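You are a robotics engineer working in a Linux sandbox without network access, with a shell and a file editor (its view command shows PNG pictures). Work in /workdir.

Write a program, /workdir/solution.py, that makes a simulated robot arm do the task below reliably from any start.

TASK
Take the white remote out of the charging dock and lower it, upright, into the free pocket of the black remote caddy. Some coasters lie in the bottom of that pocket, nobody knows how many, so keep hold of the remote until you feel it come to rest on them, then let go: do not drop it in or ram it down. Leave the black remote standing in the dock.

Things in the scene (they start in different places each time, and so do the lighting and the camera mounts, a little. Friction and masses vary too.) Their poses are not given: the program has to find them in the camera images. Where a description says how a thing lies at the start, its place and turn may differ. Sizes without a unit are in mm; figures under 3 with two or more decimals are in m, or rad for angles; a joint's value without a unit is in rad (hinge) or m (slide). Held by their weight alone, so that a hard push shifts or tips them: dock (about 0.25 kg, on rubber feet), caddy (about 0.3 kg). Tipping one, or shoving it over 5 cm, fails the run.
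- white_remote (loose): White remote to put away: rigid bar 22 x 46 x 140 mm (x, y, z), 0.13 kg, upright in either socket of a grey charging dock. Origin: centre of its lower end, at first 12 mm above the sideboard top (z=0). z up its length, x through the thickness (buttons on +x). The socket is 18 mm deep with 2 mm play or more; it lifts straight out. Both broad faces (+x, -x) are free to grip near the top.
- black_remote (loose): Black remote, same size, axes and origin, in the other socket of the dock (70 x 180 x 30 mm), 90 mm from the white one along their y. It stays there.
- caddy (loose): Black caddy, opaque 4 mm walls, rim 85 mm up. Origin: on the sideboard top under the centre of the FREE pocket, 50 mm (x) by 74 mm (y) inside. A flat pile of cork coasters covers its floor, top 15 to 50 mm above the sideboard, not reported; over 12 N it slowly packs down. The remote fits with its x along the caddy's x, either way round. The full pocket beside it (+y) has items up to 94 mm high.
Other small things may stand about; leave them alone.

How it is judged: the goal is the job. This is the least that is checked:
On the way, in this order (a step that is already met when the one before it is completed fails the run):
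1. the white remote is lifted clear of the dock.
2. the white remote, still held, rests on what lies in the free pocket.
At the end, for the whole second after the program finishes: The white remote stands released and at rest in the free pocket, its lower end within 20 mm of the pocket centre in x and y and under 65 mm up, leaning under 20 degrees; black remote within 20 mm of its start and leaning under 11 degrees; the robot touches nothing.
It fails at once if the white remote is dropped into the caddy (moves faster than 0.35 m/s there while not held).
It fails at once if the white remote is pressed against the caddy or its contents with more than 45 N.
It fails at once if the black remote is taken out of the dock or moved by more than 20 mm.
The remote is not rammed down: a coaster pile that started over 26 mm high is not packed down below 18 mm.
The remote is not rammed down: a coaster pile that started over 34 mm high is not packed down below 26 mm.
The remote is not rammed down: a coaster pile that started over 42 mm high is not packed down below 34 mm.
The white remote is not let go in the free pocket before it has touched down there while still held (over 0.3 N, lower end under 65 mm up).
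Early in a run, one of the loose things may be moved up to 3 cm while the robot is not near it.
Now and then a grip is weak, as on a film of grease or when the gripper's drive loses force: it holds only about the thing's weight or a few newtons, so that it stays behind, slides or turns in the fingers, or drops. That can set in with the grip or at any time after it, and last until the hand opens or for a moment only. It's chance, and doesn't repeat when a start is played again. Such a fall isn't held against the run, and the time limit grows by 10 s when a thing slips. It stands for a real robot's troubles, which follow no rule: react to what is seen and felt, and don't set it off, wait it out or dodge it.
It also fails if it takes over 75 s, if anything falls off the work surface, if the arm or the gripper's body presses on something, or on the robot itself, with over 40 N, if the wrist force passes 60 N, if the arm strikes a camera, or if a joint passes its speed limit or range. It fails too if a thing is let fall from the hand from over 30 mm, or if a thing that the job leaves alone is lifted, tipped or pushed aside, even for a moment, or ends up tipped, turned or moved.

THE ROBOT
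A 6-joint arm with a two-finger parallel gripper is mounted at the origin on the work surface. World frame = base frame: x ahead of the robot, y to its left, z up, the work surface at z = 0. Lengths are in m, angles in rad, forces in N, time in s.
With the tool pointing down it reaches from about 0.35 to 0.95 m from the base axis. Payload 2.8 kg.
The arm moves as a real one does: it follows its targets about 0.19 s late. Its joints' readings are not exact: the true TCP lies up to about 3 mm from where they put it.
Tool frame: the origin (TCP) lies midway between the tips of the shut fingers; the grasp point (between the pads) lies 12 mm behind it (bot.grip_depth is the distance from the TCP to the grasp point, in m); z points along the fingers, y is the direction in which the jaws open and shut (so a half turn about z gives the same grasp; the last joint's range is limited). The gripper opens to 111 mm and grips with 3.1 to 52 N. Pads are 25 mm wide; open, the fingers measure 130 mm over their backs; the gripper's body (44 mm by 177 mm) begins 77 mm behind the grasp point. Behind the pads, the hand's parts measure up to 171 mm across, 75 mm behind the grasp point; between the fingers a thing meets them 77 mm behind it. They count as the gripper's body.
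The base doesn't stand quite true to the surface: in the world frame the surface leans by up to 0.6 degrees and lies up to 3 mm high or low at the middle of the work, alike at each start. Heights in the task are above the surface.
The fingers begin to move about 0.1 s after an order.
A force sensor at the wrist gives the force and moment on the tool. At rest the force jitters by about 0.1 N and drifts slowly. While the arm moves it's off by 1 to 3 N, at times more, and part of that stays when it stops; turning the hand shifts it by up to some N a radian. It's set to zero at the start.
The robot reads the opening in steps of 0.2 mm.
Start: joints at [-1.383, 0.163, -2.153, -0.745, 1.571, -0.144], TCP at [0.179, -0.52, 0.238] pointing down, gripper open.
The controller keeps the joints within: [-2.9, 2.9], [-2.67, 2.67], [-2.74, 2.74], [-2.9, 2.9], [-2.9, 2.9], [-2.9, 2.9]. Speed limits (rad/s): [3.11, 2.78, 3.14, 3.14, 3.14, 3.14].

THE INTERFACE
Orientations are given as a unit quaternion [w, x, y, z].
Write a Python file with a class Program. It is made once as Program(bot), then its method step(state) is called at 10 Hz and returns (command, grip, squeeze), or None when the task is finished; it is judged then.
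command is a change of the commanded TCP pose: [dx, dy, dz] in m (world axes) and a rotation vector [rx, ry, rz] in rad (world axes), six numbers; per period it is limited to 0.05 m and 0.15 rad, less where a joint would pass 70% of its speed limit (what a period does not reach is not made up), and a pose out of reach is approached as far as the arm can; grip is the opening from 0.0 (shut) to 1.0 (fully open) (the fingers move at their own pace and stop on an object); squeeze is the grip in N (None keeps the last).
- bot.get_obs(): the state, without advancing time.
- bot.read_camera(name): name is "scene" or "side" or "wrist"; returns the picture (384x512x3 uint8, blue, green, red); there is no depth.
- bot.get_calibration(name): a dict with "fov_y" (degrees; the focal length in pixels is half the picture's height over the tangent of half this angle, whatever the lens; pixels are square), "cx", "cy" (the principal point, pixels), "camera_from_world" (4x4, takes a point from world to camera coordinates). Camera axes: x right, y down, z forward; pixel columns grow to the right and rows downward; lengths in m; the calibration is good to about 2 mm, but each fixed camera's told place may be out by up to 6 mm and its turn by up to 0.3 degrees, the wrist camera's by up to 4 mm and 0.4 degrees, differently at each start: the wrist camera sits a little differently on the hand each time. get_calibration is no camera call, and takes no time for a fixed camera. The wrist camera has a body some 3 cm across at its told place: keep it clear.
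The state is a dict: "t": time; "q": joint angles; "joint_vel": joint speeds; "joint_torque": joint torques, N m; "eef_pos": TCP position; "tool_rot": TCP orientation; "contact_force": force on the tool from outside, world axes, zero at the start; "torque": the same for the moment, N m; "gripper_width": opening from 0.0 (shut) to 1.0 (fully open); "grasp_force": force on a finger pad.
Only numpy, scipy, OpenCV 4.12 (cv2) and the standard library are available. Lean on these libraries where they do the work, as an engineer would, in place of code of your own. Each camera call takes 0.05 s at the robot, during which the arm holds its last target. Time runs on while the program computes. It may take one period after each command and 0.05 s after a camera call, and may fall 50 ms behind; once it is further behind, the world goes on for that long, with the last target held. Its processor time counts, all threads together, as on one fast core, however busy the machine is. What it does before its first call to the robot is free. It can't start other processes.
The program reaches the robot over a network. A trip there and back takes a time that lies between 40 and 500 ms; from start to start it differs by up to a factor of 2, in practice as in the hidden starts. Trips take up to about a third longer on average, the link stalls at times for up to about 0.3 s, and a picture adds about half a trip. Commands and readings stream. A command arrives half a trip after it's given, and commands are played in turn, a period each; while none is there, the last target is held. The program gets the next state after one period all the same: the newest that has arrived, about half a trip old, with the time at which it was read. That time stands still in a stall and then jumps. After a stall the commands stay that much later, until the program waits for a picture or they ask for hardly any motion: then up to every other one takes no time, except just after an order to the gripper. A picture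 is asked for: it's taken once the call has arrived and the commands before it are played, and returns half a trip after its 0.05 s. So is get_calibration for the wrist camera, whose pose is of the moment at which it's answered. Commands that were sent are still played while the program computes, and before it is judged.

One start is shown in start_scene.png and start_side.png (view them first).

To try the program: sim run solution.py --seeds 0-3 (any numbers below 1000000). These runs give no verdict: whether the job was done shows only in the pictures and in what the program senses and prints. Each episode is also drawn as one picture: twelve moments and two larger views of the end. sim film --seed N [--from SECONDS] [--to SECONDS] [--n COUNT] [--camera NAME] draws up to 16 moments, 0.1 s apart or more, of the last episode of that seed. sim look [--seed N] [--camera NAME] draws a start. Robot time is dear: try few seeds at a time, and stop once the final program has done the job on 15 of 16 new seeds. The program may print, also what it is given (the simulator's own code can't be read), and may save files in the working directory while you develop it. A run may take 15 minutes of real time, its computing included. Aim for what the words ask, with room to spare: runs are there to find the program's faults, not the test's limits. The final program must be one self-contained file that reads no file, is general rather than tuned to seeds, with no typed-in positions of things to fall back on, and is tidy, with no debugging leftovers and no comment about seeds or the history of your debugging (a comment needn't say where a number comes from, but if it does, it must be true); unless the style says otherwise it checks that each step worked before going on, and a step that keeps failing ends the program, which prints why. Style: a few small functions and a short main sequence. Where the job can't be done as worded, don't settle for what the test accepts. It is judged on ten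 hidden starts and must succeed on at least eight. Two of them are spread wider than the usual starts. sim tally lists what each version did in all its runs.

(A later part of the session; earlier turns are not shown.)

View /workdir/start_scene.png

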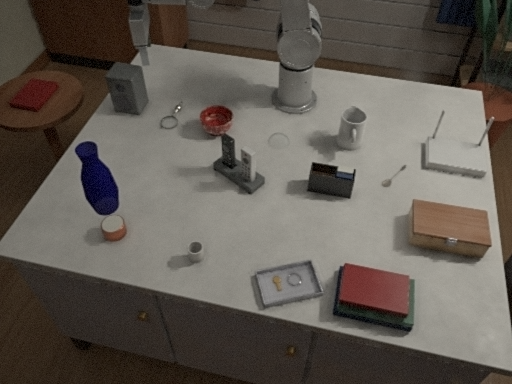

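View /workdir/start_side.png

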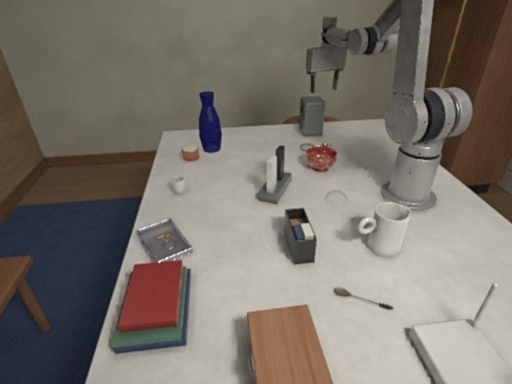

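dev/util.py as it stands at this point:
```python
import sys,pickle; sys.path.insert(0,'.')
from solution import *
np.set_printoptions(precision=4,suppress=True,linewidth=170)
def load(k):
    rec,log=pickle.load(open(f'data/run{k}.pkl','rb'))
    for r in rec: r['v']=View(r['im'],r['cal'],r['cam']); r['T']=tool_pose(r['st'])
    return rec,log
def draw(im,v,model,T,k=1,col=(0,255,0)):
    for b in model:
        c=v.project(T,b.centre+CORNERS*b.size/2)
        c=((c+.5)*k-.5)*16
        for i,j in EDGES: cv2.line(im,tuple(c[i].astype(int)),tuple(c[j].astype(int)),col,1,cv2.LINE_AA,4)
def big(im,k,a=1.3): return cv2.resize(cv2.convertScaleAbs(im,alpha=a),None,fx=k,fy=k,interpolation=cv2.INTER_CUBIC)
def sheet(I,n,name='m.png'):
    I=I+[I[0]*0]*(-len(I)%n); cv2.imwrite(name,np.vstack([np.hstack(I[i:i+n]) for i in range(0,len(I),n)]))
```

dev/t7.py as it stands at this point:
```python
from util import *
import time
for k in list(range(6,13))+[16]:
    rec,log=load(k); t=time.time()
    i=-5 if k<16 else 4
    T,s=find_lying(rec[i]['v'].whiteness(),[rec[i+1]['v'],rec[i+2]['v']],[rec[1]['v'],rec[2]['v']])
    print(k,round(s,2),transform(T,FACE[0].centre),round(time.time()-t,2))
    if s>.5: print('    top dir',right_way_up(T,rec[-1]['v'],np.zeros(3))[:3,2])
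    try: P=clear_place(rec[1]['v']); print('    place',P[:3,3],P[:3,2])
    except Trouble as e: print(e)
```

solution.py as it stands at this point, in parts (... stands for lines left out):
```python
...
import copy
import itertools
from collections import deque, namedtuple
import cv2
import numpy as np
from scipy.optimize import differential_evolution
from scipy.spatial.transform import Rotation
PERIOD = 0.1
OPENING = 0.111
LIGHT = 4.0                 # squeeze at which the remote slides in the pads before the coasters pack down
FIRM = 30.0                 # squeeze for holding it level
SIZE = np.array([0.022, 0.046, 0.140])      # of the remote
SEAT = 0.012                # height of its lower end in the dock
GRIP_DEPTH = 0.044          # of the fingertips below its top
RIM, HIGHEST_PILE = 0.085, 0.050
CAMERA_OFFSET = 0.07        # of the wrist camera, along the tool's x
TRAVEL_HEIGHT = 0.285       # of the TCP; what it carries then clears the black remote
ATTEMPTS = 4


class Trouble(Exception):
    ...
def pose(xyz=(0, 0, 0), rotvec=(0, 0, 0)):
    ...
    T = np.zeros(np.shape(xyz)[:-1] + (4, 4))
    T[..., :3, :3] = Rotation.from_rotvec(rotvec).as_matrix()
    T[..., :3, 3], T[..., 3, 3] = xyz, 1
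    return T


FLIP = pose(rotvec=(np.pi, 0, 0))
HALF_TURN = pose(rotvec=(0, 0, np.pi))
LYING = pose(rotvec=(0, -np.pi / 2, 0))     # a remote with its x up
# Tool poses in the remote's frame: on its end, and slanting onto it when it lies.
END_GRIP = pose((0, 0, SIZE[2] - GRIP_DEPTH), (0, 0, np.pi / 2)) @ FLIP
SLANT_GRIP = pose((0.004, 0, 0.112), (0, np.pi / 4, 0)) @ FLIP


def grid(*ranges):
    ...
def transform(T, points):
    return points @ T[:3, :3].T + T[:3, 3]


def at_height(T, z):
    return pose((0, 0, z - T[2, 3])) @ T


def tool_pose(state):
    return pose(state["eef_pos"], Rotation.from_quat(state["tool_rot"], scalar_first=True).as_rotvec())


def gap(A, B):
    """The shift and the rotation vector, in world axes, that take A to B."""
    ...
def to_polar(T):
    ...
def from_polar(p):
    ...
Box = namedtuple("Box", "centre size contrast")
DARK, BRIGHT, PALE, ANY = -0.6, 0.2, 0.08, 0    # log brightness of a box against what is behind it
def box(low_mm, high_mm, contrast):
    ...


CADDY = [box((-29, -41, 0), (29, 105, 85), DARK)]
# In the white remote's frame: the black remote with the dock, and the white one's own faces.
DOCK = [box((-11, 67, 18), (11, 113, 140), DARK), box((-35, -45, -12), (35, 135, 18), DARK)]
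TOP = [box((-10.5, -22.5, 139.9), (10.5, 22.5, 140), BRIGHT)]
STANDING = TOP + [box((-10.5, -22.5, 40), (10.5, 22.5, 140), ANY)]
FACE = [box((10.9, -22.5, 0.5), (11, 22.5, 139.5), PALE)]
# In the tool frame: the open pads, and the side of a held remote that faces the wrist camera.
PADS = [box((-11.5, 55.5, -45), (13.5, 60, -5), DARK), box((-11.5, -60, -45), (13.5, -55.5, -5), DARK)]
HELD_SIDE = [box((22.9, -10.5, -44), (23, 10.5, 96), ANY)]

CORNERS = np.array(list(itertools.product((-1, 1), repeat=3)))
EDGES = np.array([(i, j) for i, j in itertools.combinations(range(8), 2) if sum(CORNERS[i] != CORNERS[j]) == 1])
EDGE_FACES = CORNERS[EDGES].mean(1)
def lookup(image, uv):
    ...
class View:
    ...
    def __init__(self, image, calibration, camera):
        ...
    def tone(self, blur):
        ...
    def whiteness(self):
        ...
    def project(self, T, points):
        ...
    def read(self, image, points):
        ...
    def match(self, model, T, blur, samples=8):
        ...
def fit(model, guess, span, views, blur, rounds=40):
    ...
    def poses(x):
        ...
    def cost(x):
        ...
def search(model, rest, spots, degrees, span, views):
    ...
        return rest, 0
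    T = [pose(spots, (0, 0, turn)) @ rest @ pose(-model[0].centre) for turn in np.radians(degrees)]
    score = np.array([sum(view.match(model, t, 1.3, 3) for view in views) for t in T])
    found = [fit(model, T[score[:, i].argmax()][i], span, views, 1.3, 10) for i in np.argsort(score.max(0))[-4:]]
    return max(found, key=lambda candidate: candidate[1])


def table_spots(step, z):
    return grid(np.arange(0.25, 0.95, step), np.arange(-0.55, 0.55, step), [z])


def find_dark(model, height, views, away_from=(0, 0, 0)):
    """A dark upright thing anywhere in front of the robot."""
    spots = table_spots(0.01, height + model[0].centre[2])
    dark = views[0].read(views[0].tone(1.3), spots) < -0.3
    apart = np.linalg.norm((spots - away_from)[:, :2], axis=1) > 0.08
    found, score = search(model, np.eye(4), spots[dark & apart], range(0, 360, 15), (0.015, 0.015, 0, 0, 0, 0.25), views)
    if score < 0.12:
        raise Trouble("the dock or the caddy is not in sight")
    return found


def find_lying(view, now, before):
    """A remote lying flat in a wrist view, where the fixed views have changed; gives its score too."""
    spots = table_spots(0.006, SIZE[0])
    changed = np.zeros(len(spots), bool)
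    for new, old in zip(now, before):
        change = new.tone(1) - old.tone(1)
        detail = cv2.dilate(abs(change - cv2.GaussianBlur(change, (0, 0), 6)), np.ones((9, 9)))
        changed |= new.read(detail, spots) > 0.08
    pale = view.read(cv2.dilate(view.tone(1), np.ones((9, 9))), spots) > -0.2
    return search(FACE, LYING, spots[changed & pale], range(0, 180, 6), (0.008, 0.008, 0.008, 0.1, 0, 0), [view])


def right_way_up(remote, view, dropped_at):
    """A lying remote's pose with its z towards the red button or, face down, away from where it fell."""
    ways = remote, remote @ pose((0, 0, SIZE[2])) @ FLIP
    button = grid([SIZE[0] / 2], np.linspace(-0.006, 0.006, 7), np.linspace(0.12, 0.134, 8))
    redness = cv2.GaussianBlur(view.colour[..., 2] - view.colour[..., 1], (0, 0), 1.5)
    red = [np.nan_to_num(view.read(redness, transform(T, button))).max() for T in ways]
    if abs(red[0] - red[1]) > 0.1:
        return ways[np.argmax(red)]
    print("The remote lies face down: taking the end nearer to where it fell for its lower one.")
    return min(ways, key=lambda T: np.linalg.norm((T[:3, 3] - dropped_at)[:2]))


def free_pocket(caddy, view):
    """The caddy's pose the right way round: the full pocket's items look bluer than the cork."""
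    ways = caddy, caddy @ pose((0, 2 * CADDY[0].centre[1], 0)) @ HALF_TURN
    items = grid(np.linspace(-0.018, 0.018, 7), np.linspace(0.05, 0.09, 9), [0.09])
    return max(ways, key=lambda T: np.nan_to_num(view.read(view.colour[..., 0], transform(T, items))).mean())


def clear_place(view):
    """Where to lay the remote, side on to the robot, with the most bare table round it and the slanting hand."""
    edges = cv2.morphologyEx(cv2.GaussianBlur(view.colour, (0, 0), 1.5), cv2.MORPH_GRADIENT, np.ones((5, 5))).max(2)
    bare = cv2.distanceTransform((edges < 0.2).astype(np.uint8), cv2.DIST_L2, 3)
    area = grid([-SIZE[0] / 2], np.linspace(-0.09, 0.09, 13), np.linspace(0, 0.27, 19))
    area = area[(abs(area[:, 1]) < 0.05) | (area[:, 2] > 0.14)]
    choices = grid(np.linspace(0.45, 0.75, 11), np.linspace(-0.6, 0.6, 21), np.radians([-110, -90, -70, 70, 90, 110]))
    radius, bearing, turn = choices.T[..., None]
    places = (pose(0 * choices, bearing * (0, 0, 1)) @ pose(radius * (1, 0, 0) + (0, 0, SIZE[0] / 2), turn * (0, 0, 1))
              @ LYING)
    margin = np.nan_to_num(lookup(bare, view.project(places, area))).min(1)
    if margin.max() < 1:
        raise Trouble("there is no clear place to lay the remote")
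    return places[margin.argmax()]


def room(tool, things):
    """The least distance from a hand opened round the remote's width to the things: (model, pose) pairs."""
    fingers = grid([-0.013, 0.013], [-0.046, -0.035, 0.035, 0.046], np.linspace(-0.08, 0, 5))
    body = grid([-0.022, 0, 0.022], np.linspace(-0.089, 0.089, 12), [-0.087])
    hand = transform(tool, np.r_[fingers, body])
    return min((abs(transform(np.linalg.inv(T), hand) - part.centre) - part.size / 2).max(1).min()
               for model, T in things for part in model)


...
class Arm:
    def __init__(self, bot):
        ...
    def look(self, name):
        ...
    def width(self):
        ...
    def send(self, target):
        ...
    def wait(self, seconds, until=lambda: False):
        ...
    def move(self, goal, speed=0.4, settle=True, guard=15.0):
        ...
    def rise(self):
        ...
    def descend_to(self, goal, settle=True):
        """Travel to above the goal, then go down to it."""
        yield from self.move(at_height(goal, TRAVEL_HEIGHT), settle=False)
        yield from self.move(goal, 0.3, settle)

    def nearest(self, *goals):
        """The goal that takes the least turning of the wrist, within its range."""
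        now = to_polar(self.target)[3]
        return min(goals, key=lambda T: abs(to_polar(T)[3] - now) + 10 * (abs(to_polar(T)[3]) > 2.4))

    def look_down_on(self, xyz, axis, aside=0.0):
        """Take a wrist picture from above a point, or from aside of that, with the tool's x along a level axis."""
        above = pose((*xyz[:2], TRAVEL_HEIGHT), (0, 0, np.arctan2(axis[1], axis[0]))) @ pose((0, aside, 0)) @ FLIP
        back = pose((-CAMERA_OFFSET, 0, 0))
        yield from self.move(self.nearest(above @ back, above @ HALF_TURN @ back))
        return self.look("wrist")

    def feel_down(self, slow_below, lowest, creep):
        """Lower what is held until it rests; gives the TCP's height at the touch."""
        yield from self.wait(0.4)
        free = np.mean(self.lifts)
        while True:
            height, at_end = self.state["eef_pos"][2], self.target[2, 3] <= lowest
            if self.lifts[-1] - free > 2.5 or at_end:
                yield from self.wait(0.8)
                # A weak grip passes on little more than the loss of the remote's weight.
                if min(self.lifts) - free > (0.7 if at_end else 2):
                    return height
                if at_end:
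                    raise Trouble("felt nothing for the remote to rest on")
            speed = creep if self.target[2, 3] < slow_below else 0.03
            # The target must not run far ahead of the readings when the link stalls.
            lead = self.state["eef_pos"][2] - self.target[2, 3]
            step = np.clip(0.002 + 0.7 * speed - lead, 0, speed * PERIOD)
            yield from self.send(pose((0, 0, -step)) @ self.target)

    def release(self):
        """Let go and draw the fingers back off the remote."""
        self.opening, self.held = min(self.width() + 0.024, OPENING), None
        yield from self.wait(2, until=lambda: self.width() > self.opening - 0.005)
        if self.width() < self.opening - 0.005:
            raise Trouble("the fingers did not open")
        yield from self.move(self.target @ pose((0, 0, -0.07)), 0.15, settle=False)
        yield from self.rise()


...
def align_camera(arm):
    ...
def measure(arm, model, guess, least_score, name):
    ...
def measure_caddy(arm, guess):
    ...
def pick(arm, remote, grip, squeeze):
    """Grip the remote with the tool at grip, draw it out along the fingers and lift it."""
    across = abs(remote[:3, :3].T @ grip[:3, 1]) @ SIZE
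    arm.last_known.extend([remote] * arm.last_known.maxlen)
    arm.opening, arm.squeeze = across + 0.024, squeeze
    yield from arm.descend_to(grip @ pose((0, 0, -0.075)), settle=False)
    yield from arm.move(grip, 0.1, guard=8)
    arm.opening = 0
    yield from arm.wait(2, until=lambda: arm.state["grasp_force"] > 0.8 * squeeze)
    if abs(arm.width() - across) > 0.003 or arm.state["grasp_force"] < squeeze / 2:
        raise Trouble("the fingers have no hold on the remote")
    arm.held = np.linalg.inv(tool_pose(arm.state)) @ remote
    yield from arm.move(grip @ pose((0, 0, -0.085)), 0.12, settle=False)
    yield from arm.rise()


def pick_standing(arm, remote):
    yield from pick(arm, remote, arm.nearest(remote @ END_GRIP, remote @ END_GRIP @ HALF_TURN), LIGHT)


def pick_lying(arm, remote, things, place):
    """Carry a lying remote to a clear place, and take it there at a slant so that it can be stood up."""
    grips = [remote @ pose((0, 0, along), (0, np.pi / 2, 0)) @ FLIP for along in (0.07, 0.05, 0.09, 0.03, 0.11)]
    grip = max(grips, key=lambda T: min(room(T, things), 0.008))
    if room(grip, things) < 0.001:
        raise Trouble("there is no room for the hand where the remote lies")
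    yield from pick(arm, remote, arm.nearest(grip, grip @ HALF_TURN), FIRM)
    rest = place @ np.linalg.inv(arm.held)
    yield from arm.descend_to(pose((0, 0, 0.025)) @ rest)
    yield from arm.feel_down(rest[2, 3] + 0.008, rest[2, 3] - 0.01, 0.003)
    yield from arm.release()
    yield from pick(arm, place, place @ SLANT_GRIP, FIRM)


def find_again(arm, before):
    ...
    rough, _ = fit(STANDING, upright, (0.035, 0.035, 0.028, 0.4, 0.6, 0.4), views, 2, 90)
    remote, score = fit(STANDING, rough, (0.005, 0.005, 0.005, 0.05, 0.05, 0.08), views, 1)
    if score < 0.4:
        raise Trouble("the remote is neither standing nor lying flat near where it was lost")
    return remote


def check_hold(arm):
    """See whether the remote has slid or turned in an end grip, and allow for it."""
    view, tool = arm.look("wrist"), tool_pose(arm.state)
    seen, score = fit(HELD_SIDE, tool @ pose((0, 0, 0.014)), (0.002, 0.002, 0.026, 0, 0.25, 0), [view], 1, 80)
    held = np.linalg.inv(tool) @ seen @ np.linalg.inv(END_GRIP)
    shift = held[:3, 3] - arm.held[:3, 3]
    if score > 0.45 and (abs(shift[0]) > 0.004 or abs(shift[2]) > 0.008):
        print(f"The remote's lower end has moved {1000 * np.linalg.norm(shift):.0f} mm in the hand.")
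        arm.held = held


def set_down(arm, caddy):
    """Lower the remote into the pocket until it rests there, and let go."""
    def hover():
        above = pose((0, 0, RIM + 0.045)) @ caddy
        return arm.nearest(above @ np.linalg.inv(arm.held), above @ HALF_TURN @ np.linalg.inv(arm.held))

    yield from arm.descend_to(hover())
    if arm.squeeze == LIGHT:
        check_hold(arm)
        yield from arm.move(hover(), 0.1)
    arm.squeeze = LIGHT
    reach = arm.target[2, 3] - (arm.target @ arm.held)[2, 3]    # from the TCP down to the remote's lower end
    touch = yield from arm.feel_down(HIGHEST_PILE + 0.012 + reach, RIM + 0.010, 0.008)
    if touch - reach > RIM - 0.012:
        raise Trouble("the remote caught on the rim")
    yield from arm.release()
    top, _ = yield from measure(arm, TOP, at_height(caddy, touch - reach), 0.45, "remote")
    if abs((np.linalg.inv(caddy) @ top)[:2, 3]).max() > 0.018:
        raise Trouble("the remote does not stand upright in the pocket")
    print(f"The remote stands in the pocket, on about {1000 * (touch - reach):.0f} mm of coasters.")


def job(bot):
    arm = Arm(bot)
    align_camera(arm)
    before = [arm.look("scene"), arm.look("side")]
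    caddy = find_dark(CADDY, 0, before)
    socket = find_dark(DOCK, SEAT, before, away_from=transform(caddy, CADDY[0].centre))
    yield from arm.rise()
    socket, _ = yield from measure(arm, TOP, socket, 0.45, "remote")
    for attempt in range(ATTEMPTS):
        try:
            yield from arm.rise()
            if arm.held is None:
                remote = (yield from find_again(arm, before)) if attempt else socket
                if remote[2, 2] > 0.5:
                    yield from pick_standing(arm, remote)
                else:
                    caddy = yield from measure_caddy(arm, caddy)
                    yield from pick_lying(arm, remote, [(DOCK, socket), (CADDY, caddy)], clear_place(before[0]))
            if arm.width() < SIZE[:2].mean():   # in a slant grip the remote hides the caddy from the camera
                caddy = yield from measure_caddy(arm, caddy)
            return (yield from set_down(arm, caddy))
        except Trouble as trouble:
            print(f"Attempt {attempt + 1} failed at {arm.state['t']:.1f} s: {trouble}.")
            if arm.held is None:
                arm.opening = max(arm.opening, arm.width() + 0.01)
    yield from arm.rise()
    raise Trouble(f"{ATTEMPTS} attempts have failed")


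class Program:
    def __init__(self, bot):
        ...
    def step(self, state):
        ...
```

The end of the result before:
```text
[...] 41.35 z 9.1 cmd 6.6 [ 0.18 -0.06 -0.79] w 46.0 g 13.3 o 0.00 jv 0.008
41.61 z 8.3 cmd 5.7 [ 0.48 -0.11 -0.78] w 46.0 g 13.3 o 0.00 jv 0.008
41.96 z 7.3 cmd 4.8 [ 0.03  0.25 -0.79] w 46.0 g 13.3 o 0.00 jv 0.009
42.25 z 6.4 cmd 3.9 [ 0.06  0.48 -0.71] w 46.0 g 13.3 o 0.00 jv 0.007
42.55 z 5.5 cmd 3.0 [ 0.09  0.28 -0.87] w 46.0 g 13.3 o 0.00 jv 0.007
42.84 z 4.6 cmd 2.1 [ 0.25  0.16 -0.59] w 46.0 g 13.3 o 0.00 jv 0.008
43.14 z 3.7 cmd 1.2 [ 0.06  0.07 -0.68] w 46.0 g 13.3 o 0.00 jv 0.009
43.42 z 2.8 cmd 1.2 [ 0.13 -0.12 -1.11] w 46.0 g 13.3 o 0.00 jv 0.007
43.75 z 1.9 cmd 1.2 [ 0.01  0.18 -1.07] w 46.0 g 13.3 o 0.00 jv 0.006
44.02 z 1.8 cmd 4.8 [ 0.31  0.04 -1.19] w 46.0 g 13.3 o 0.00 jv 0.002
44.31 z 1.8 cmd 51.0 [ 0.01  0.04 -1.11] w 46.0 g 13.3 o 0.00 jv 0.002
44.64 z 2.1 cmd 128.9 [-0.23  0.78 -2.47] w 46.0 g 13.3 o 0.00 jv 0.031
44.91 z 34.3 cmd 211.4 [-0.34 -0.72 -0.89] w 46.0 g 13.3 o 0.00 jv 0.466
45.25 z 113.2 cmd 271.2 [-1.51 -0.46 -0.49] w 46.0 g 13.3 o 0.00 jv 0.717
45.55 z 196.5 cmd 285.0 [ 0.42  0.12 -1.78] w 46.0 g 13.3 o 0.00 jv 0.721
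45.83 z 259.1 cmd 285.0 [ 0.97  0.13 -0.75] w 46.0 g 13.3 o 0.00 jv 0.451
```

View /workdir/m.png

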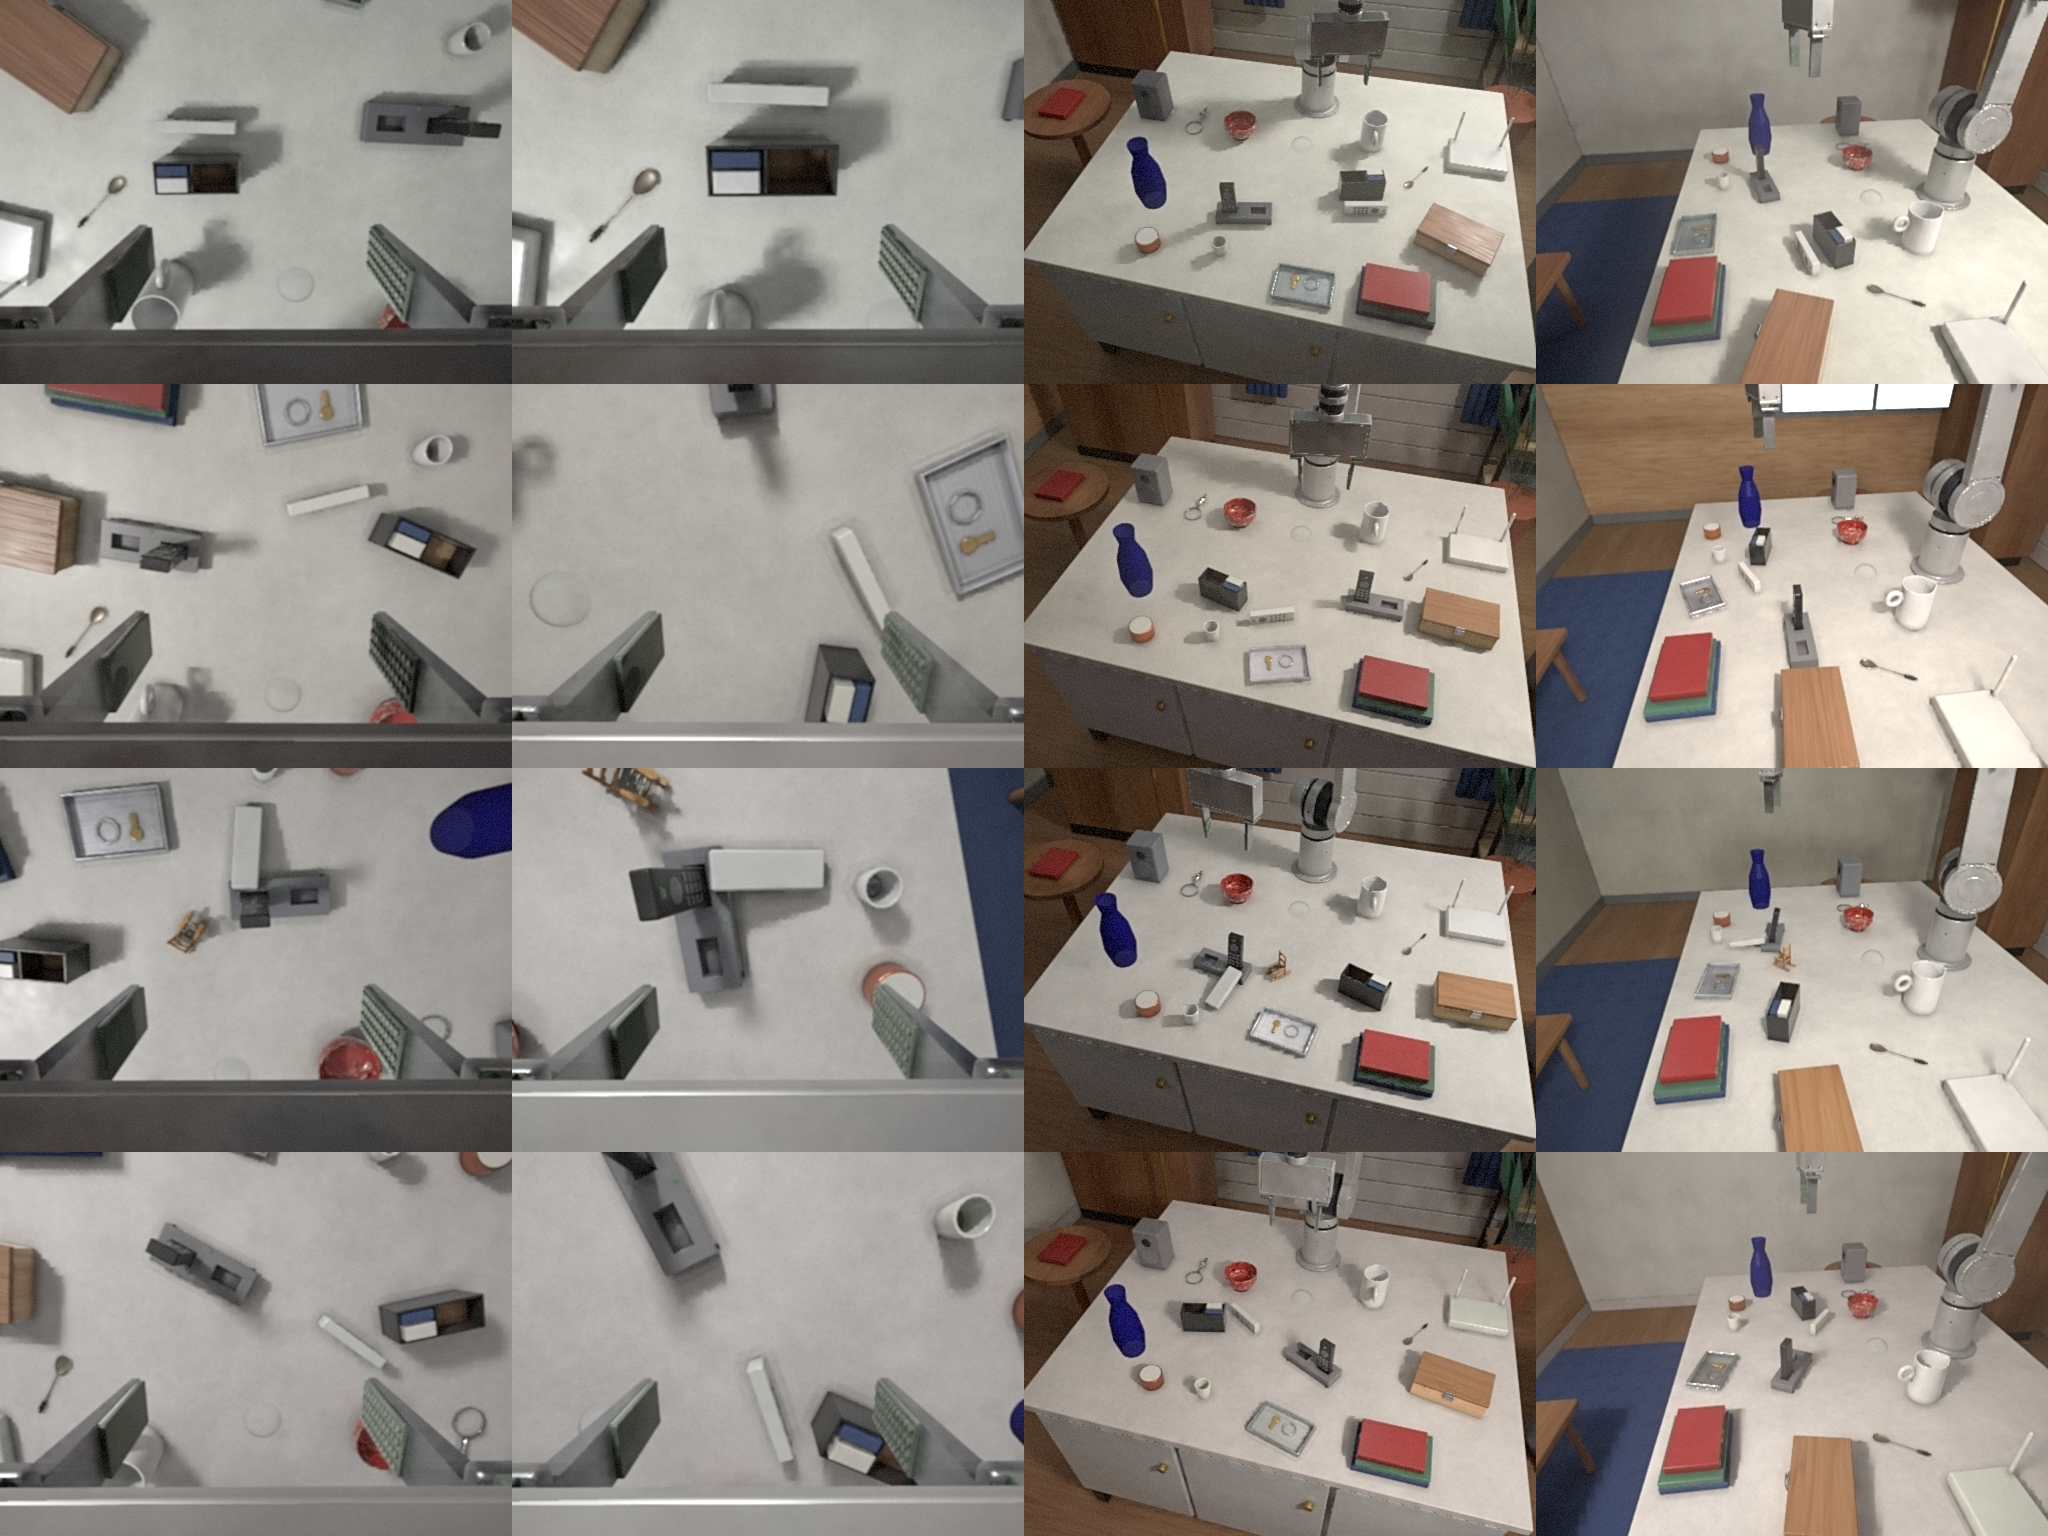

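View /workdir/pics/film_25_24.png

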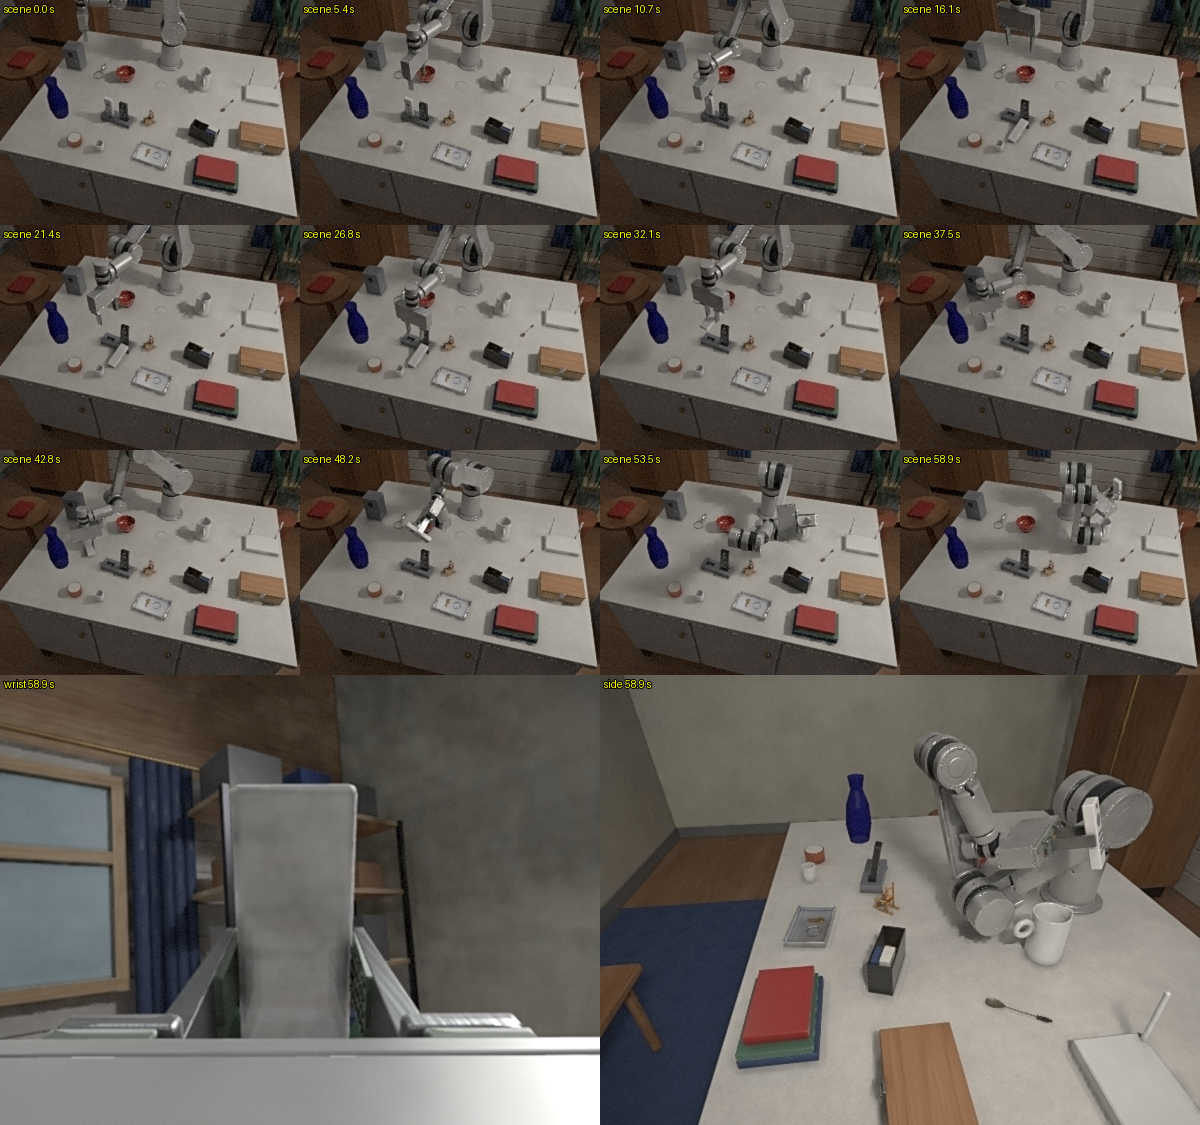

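```bash
cd /workdir; python3 - <<'E'
s=open('solution.py').read()
def rep(a,b):
    global s
    assert s.count(a)==1,a
    s=s.replace(a,b)
def swap(a,b,new):
    global s
    i=s.index(a); j=s.index(b,i); s=s[:i]+new+s[j:]
swap('LYING = pose','def grid','''QUARTER_TURN = pose(rotvec=(0, 0, np.pi / 2))
LYING = pose(rotvec=(0, -np.pi / 2, 0))     # a remote with its x up
# Tool poses: on the remote's end, and slanting onto it when it lies with its x up.
END_GRIP = pose((0, 0, SIZE[2] - GRIP_DEPTH)) @ QUARTER_TURN @ FLIP
SLANT_GRIP = pose((0.005, 0, 0.112), (0, np.pi / 4, 0)) @ FLIP


''')
rep('''def tool_pose(state):''','''def x_up(remote):
    """The turn about its length that brings a lying remote's x upwards."""
    return max((pose(rotvec=(0, 0, k * np.pi / 2)) for k in range(4)), key=lambda turn: (remote @ turn)[2, 0])


def tool_pose(state):''')
rep('''FACE = [box((10.9, -22.5, 0.5), (11, 22.5, 139.5), PALE)]
''','''BROAD_FACE = [box((10.9, -22.5, 0.5), (11, 22.5, 139.5), PALE)]
NARROW_FACE = [box((-10.5, -23, 0.5), (10.5, -22.9, 139.5), PALE)]
''')
rep('''    return grid(np.arange(0.25, 0.95, step), np.arange(-0.55, 0.55, step), [z])''','''    spots = grid(np.arange(0.2, 0.95, step), np.arange(-0.55, 0.55, step), [z])
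    return spots[abs(np.hypot(*spots.T[:2]) - 0.63) < 0.33]''')
rep('def table_spots(step, z):\n','def table_spots(step, z):\n    """A grid over what the arm can reach."""\n')
swap('def find_lying','def free_pocket','''def find_lying(view, now, before):
    """A remote lying in a wrist view, where the fixed views have changed: its upper face, pose and score."""
    found = []
    for face, rest, height in ((BROAD_FACE, LYING, SIZE[0]), (NARROW_FACE, LYING @ QUARTER_TURN, SIZE[1])):
        spots = table_spots(0.006, height)
        changed = np.zeros(len(spots), bool)
        for new, old in zip(now, before):
            change = new.tone(1) - old.tone(1)
            detail = cv2.dilate(abs(change - cv2.GaussianBlur(change, (0, 0), 6)), np.ones((9, 9)))
            changed |= new.read(detail, spots) > 0.08
        pale = view.read(cv2.dilate(view.tone(1), np.ones((9, 9))), spots) > -0.2
        span = (0.008, 0.008, 0.008, 0.1, 0.1, 0)
        found.append((face, *search(face, rest, spots[changed & pale], range(0, 180, 6), span, [view])))
    return max(found, key=lambda candidate: candidate[2])


def right_way_up(remote, views, dropped_at):
    """A lying remote's pose with its z towards the red button or, face down, away from where it fell."""
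    ways = remote, remote @ pose((0, 0, SIZE[2])) @ FLIP
    button = grid([-SIZE[0] / 2, SIZE[0] / 2], np.linspace(-0.006, 0.006, 7), np.linspace(0.12, 0.134, 8))
    red = np.zeros(2)
    for view in views:
        redness = cv2.GaussianBlur(view.colour[..., 2] - view.colour[..., 1], (0, 0), 1)
        red = np.maximum(red, [np.nan_to_num(view.read(redness, transform(T, button))).max() for T in ways])
    if np.ptp(red) > 0.07:
        return ways[red.argmax()]
    print("The remote's buttons are hidden: taking the end nearer to where it fell for its lower one.")
    return min(ways, key=lambda T: np.linalg.norm((T[:3, 3] - dropped_at)[:2]))


''')
rep('''def room(tool, things):
    """The least distance from a hand opened round the remote's width to the things: (model, pose) pairs."""
    fingers = grid([-0.013, 0.013], [-0.046, -0.035, 0.035, 0.046], np.linspace(-0.08, 0, 5))''','''def room(tool, opening, things):
    """The least distance from the open hand to the things, which are pairs of a model and a pose."""
    fingers = grid([-0.013, 0.013], np.array([-1, 1]) * (opening / 2 + 0.011), np.linspace(-0.08, 0, 9))''')
rep('''        """Travel to above the goal, then go down to it."""
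        yield from self.move(at_height(goal, TRAVEL_HEIGHT), settle=False)''','''        """Travel to above the goal, then go down to it."""
        near = np.linalg.norm((goal - self.target)[:2, 3]) < 0.12
        yield from self.move(at_height(goal, max(self.target[2, 3], 0.17 if near else TRAVEL_HEIGHT)), settle=False)''')
rep('''        """The goal that takes the least turning of the wrist, within its range."""
        now = to_polar(self.target)[3]
        return min(goals, key=lambda T: abs(to_polar(T)[3] - now) + 10 * (abs(to_polar(T)[3]) > 2.4))
''','''        """The goal with the least wrist turn within range; a tilted hand is kept off the base and the table's ends."""
        def cost(T):
            turn, lean = to_polar(T)[3], T[0, 2] - np.sign(T[1, 3]) * T[1, 2]
            return abs(turn - to_polar(self.target)[3]) + 6 * lean + 30 * (abs(turn) > 2.4)
        return min(goals, key=cost)
''')
rep('''    def feel_down(''','''    def look_round(self, xyz, axis):
        """Take wrist pictures of a point from both sides of a level axis through it."""
        first = yield from self.look_down_on(xyz, axis, -0.1)
        return [first, (yield from self.look_down_on(xyz, axis, 0.1))]

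    def feel_down(''')
rep('''0.15, settle=False)
        yield from self.rise()
''','''0.15, settle=False)
''')
rep('''    yield from arm.release()
    top, _''','''    yield from arm.release()
    yield from arm.rise()
    top, _''')
rep("min(self.width() + 0.024, OPENING)","self.width() + SPARE")
rep("across + 0.024, squeeze","across + SPARE, squeeze")
rep("RIM, HIGHEST_PILE","SPARE = 0.024               # opening beyond the remote's size when the fingers pass it\nRIM, HIGHEST_PILE")
swap('def pick_lying','def check_hold','''def pick_lying(arm, remote, things):
    """Grip a lying remote from above, as near its middle as the things beside it allow."""
    level = remote @ x_up(remote)
    opening = abs(x_up(remote)[:3, 1]) @ SIZE + SPARE
    grips = [level @ pose((0, 0, along), (0, np.pi / 2, 0)) @ FLIP for along in (0.07, 0.05, 0.09, 0.03, 0.11)]
    grips = [at_height(T, max(T[2, 3], 0.008)) for T in grips]
    grip = max(grips, key=lambda T: min(room(T, opening, things), 0.008))
    if room(grip, opening, things) < 0.001:
        raise Trouble("there is no room for the hand where the remote lies")
    yield from pick(arm, remote, arm.nearest(grip, grip @ HALF_TURN), FIRM)


def regrip(arm, place):
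    """Lay the remote down in a clear place, and take it again at a slant so that it can be stood up."""
    turn = x_up(arm.target @ arm.held)
    rest = at_height(place, abs(turn[:3, 0]) @ SIZE / 2) @ np.linalg.inv(arm.held @ turn)
    yield from arm.descend_to(pose((0, 0, 0.02)) @ rest)
    yield from arm.feel_down(rest[2, 3] + 0.008, rest[2, 3] - 0.02, 0.004)
    remote = tool_pose(arm.state) @ arm.held
    yield from arm.release()
    yield from pick(arm, remote, remote @ turn @ SLANT_GRIP, FIRM)


def find_again(arm, before):
    """The remote's pose after a slip: lying nearby, or standing more or less where it left the hand."""
    last = arm.last_known[0]
    radius, bearing = to_polar(last)[:2]
    arm.opening = OPENING
    yield from arm.move(from_polar((radius - 0.03, bearing, 0.48, 0, 0, 0)))
    high = arm.look("wrist")
    face, remote, score = find_lying(high.whiteness(), [arm.look("scene"), arm.look("side")], before)
    if score > 0.48:
        views = yield from arm.look_round(transform(remote, face[0].centre), remote[:, 2])
        middle = pose((0, 0, SIZE[2] / 2))
        remote, score = fit(face, remote, (0.03, 0.03, 0.012, 0.3, 0.3, 0), [v.whiteness() for v in [high] + views], 2, 80)
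        remote, score = fit(face, remote, (0.004, 0.004, 0.004, 0.04, 0.04, 0), [v.whiteness() for v in views], 1)
        if score > 0.45:
            return right_way_up(remote, views, last[:3, 3])
    views = [high] + (yield from arm.look_round(last[:3, 3], last[:, 1]))
    upright = pose((*last[:2, 3], 0.028), (0, 0, np.arctan2(-last[0, 1], last[1, 1])))
    rough, _ = fit(STANDING, upright, (0.035, 0.035, 0.028, 0.4, 0.6, 0.4), views, 2, 90)
    remote, score = fit(STANDING, rough, (0.005, 0.005, 0.005, 0.05, 0.05, 0.08), views, 1)
    if score < 0.4:
        raise Trouble("the remote is neither standing nor lying near where it was lost")
    return remote


'''.replace("        middle = pose((0, 0, SIZE[2] / 2))\n",""))
swap("                    yield from pick_lying(arm, remote, [(DOCK","            return (yield from set_down",'''                    yield from pick_lying(arm, remote, [(DOCK, socket), (CADDY, caddy)])
            if abs(arm.held[2, 2]) < 0.4:       # held crosswise
                yield from regrip(arm, clear_place(before[0]))
            if abs(arm.held[2, 2]) > 0.9:       # held by its end, which leaves the camera a view of the caddy
                caddy = yield from measure_caddy(arm, caddy)
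''')
rep("    if arm.squeeze == LIGHT:\n        check_hold","    if abs(arm.held[2, 2]) > 0.9:\n        check_hold")
rep("pose(radius * (1, 0, 0) + (0, 0, SIZE[0] / 2), turn * (0, 0, 1))\n              @ LYING)","pose(radius * (1, 0, 0), turn * (0, 0, 1)) @ LYING)")
rep("places = (pose(0 *","places = pose(0 *"); rep("@ LYING)\n    margin","@ LYING\n    margin")
rep("area = grid([-SIZE[0] / 2], ","area = grid([0], ")
open('solution.py','w').write(s)
E
cat > dev/t7.py <<'E'
from util import *
import time
I=[]
for k in list(range(6,13))+[16,19,17,20,18]:
    rec,log=load(k); t=time.time()
    i=[j for j,r in enumerate(rec) if r['name']=='scene'][1]-1
    face,T,s=find_lying(rec[i]['v'].whiteness(),[rec[i+1]['v'],rec[i+2]['v']],[rec[1]['v'],rec[2]['v']])
    print(k,face is BROAD_FACE,round(s,2),transform(T,face[0].centre),T[2,:3],round(time.time()-t,2))
    if s>.48 and k<13:
        views=[rec[-2]['v'],rec[-1]['v']]
        T, s = fit(face, T, (0.03, 0.03, 0.012, 0.3, 0.3, 0), [v.whiteness() for v in [rec[i]['v']] + views], 2, 80)
        T, s = fit(face, T, (0.004, 0.004, 0.004, 0.04, 0.04, 0), [v.whiteness() for v in views], 1)
        print('    ',round(s,2),transform(T,face[0].centre),right_way_up(T,views,np.zeros(3))[:3,2])
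    b=big(rec[i]['im'],1); draw(b,rec[i]['v'],face,T); I.append(b)
sheet(I,4)
E
python3 dev/t7.py
```

View /workdir/m.png

```text
6 False 0.44 [0.6274 0.2363 0.0489] [ 0.0026 -0.9985 -0.0544] 0.44
7 False 0.64 [ 0.341  -0.0864  0.0348] [ 0.0029 -0.9959 -0.0909] 0.69
The remote's buttons are hidden: taking the end nearer to where it fell for its lower one.
     0.0 [ 0.3112 -0.1072 -0.0069] [ 0.6872 -0.6753 -0.2679]
8 True 0.65 [0.6813 0.1879 0.0121] [ 0.9976  0.0013 -0.0692] 0.74
     0.66 [0.6822 0.1891 0.0171] [ 0.6947  0.7189 -0.0243]
9 True 0.73 [ 0.6439 -0.1592  0.0238] [ 0.9952 -0.0027  0.0976] 0.7
     0.73 [ 0.6473 -0.1561  0.0118] [-0.7747 -0.632   0.0207]
10 False 0.59 [ 0.2014 -0.3553  0.0325] [ 0.0032 -0.9966 -0.0824] 0.88
The remote's buttons are hidden: taking the end nearer to where it fell for its lower one.
     0.02 [ 0.1779 -0.3834 -0.0124] [ 0.7651 -0.5609 -0.3164]
11 True 0.68 [ 0.486  -0.2681  0.0229] [ 0.9997 -0.0004  0.0225] 0.54
     0.65 [ 0.4838 -0.2671  0.0171] [-0.5517  0.8341 -0.001 ]
12 True 0.72 [0.4896 0.1488 0.0162] [ 0.9992  0.0007 -0.04  ] 0.69
The remote's buttons are hidden: taking the end nearer to where it fell for its lower one.
     0.71 [0.4898 0.1489 0.0185] [-0.179   0.9838 -0.0005]
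16 False 0.44 [0.5753 0.1429 0.0451] [ 0.0004 -0.9956 -0.094 ] 0.59
19 False 0.68 [0.5366 0.2491 0.0456] [ 0.0016 -0.9955  0.0943] 1.01
17 False 0.7 [ 0.6766 -0.017   0.0442] [-0.0004 -0.9991  0.0419] 1.0
20 True 0.73 [ 0.6999 -0.1586  0.0229] [ 0.995   0.     -0.0998] 1.14
18 False 0.66 [ 0.4428 -0.1711  0.051 ] [ 0.0007 -0.9973  0.0733] 0.83
```

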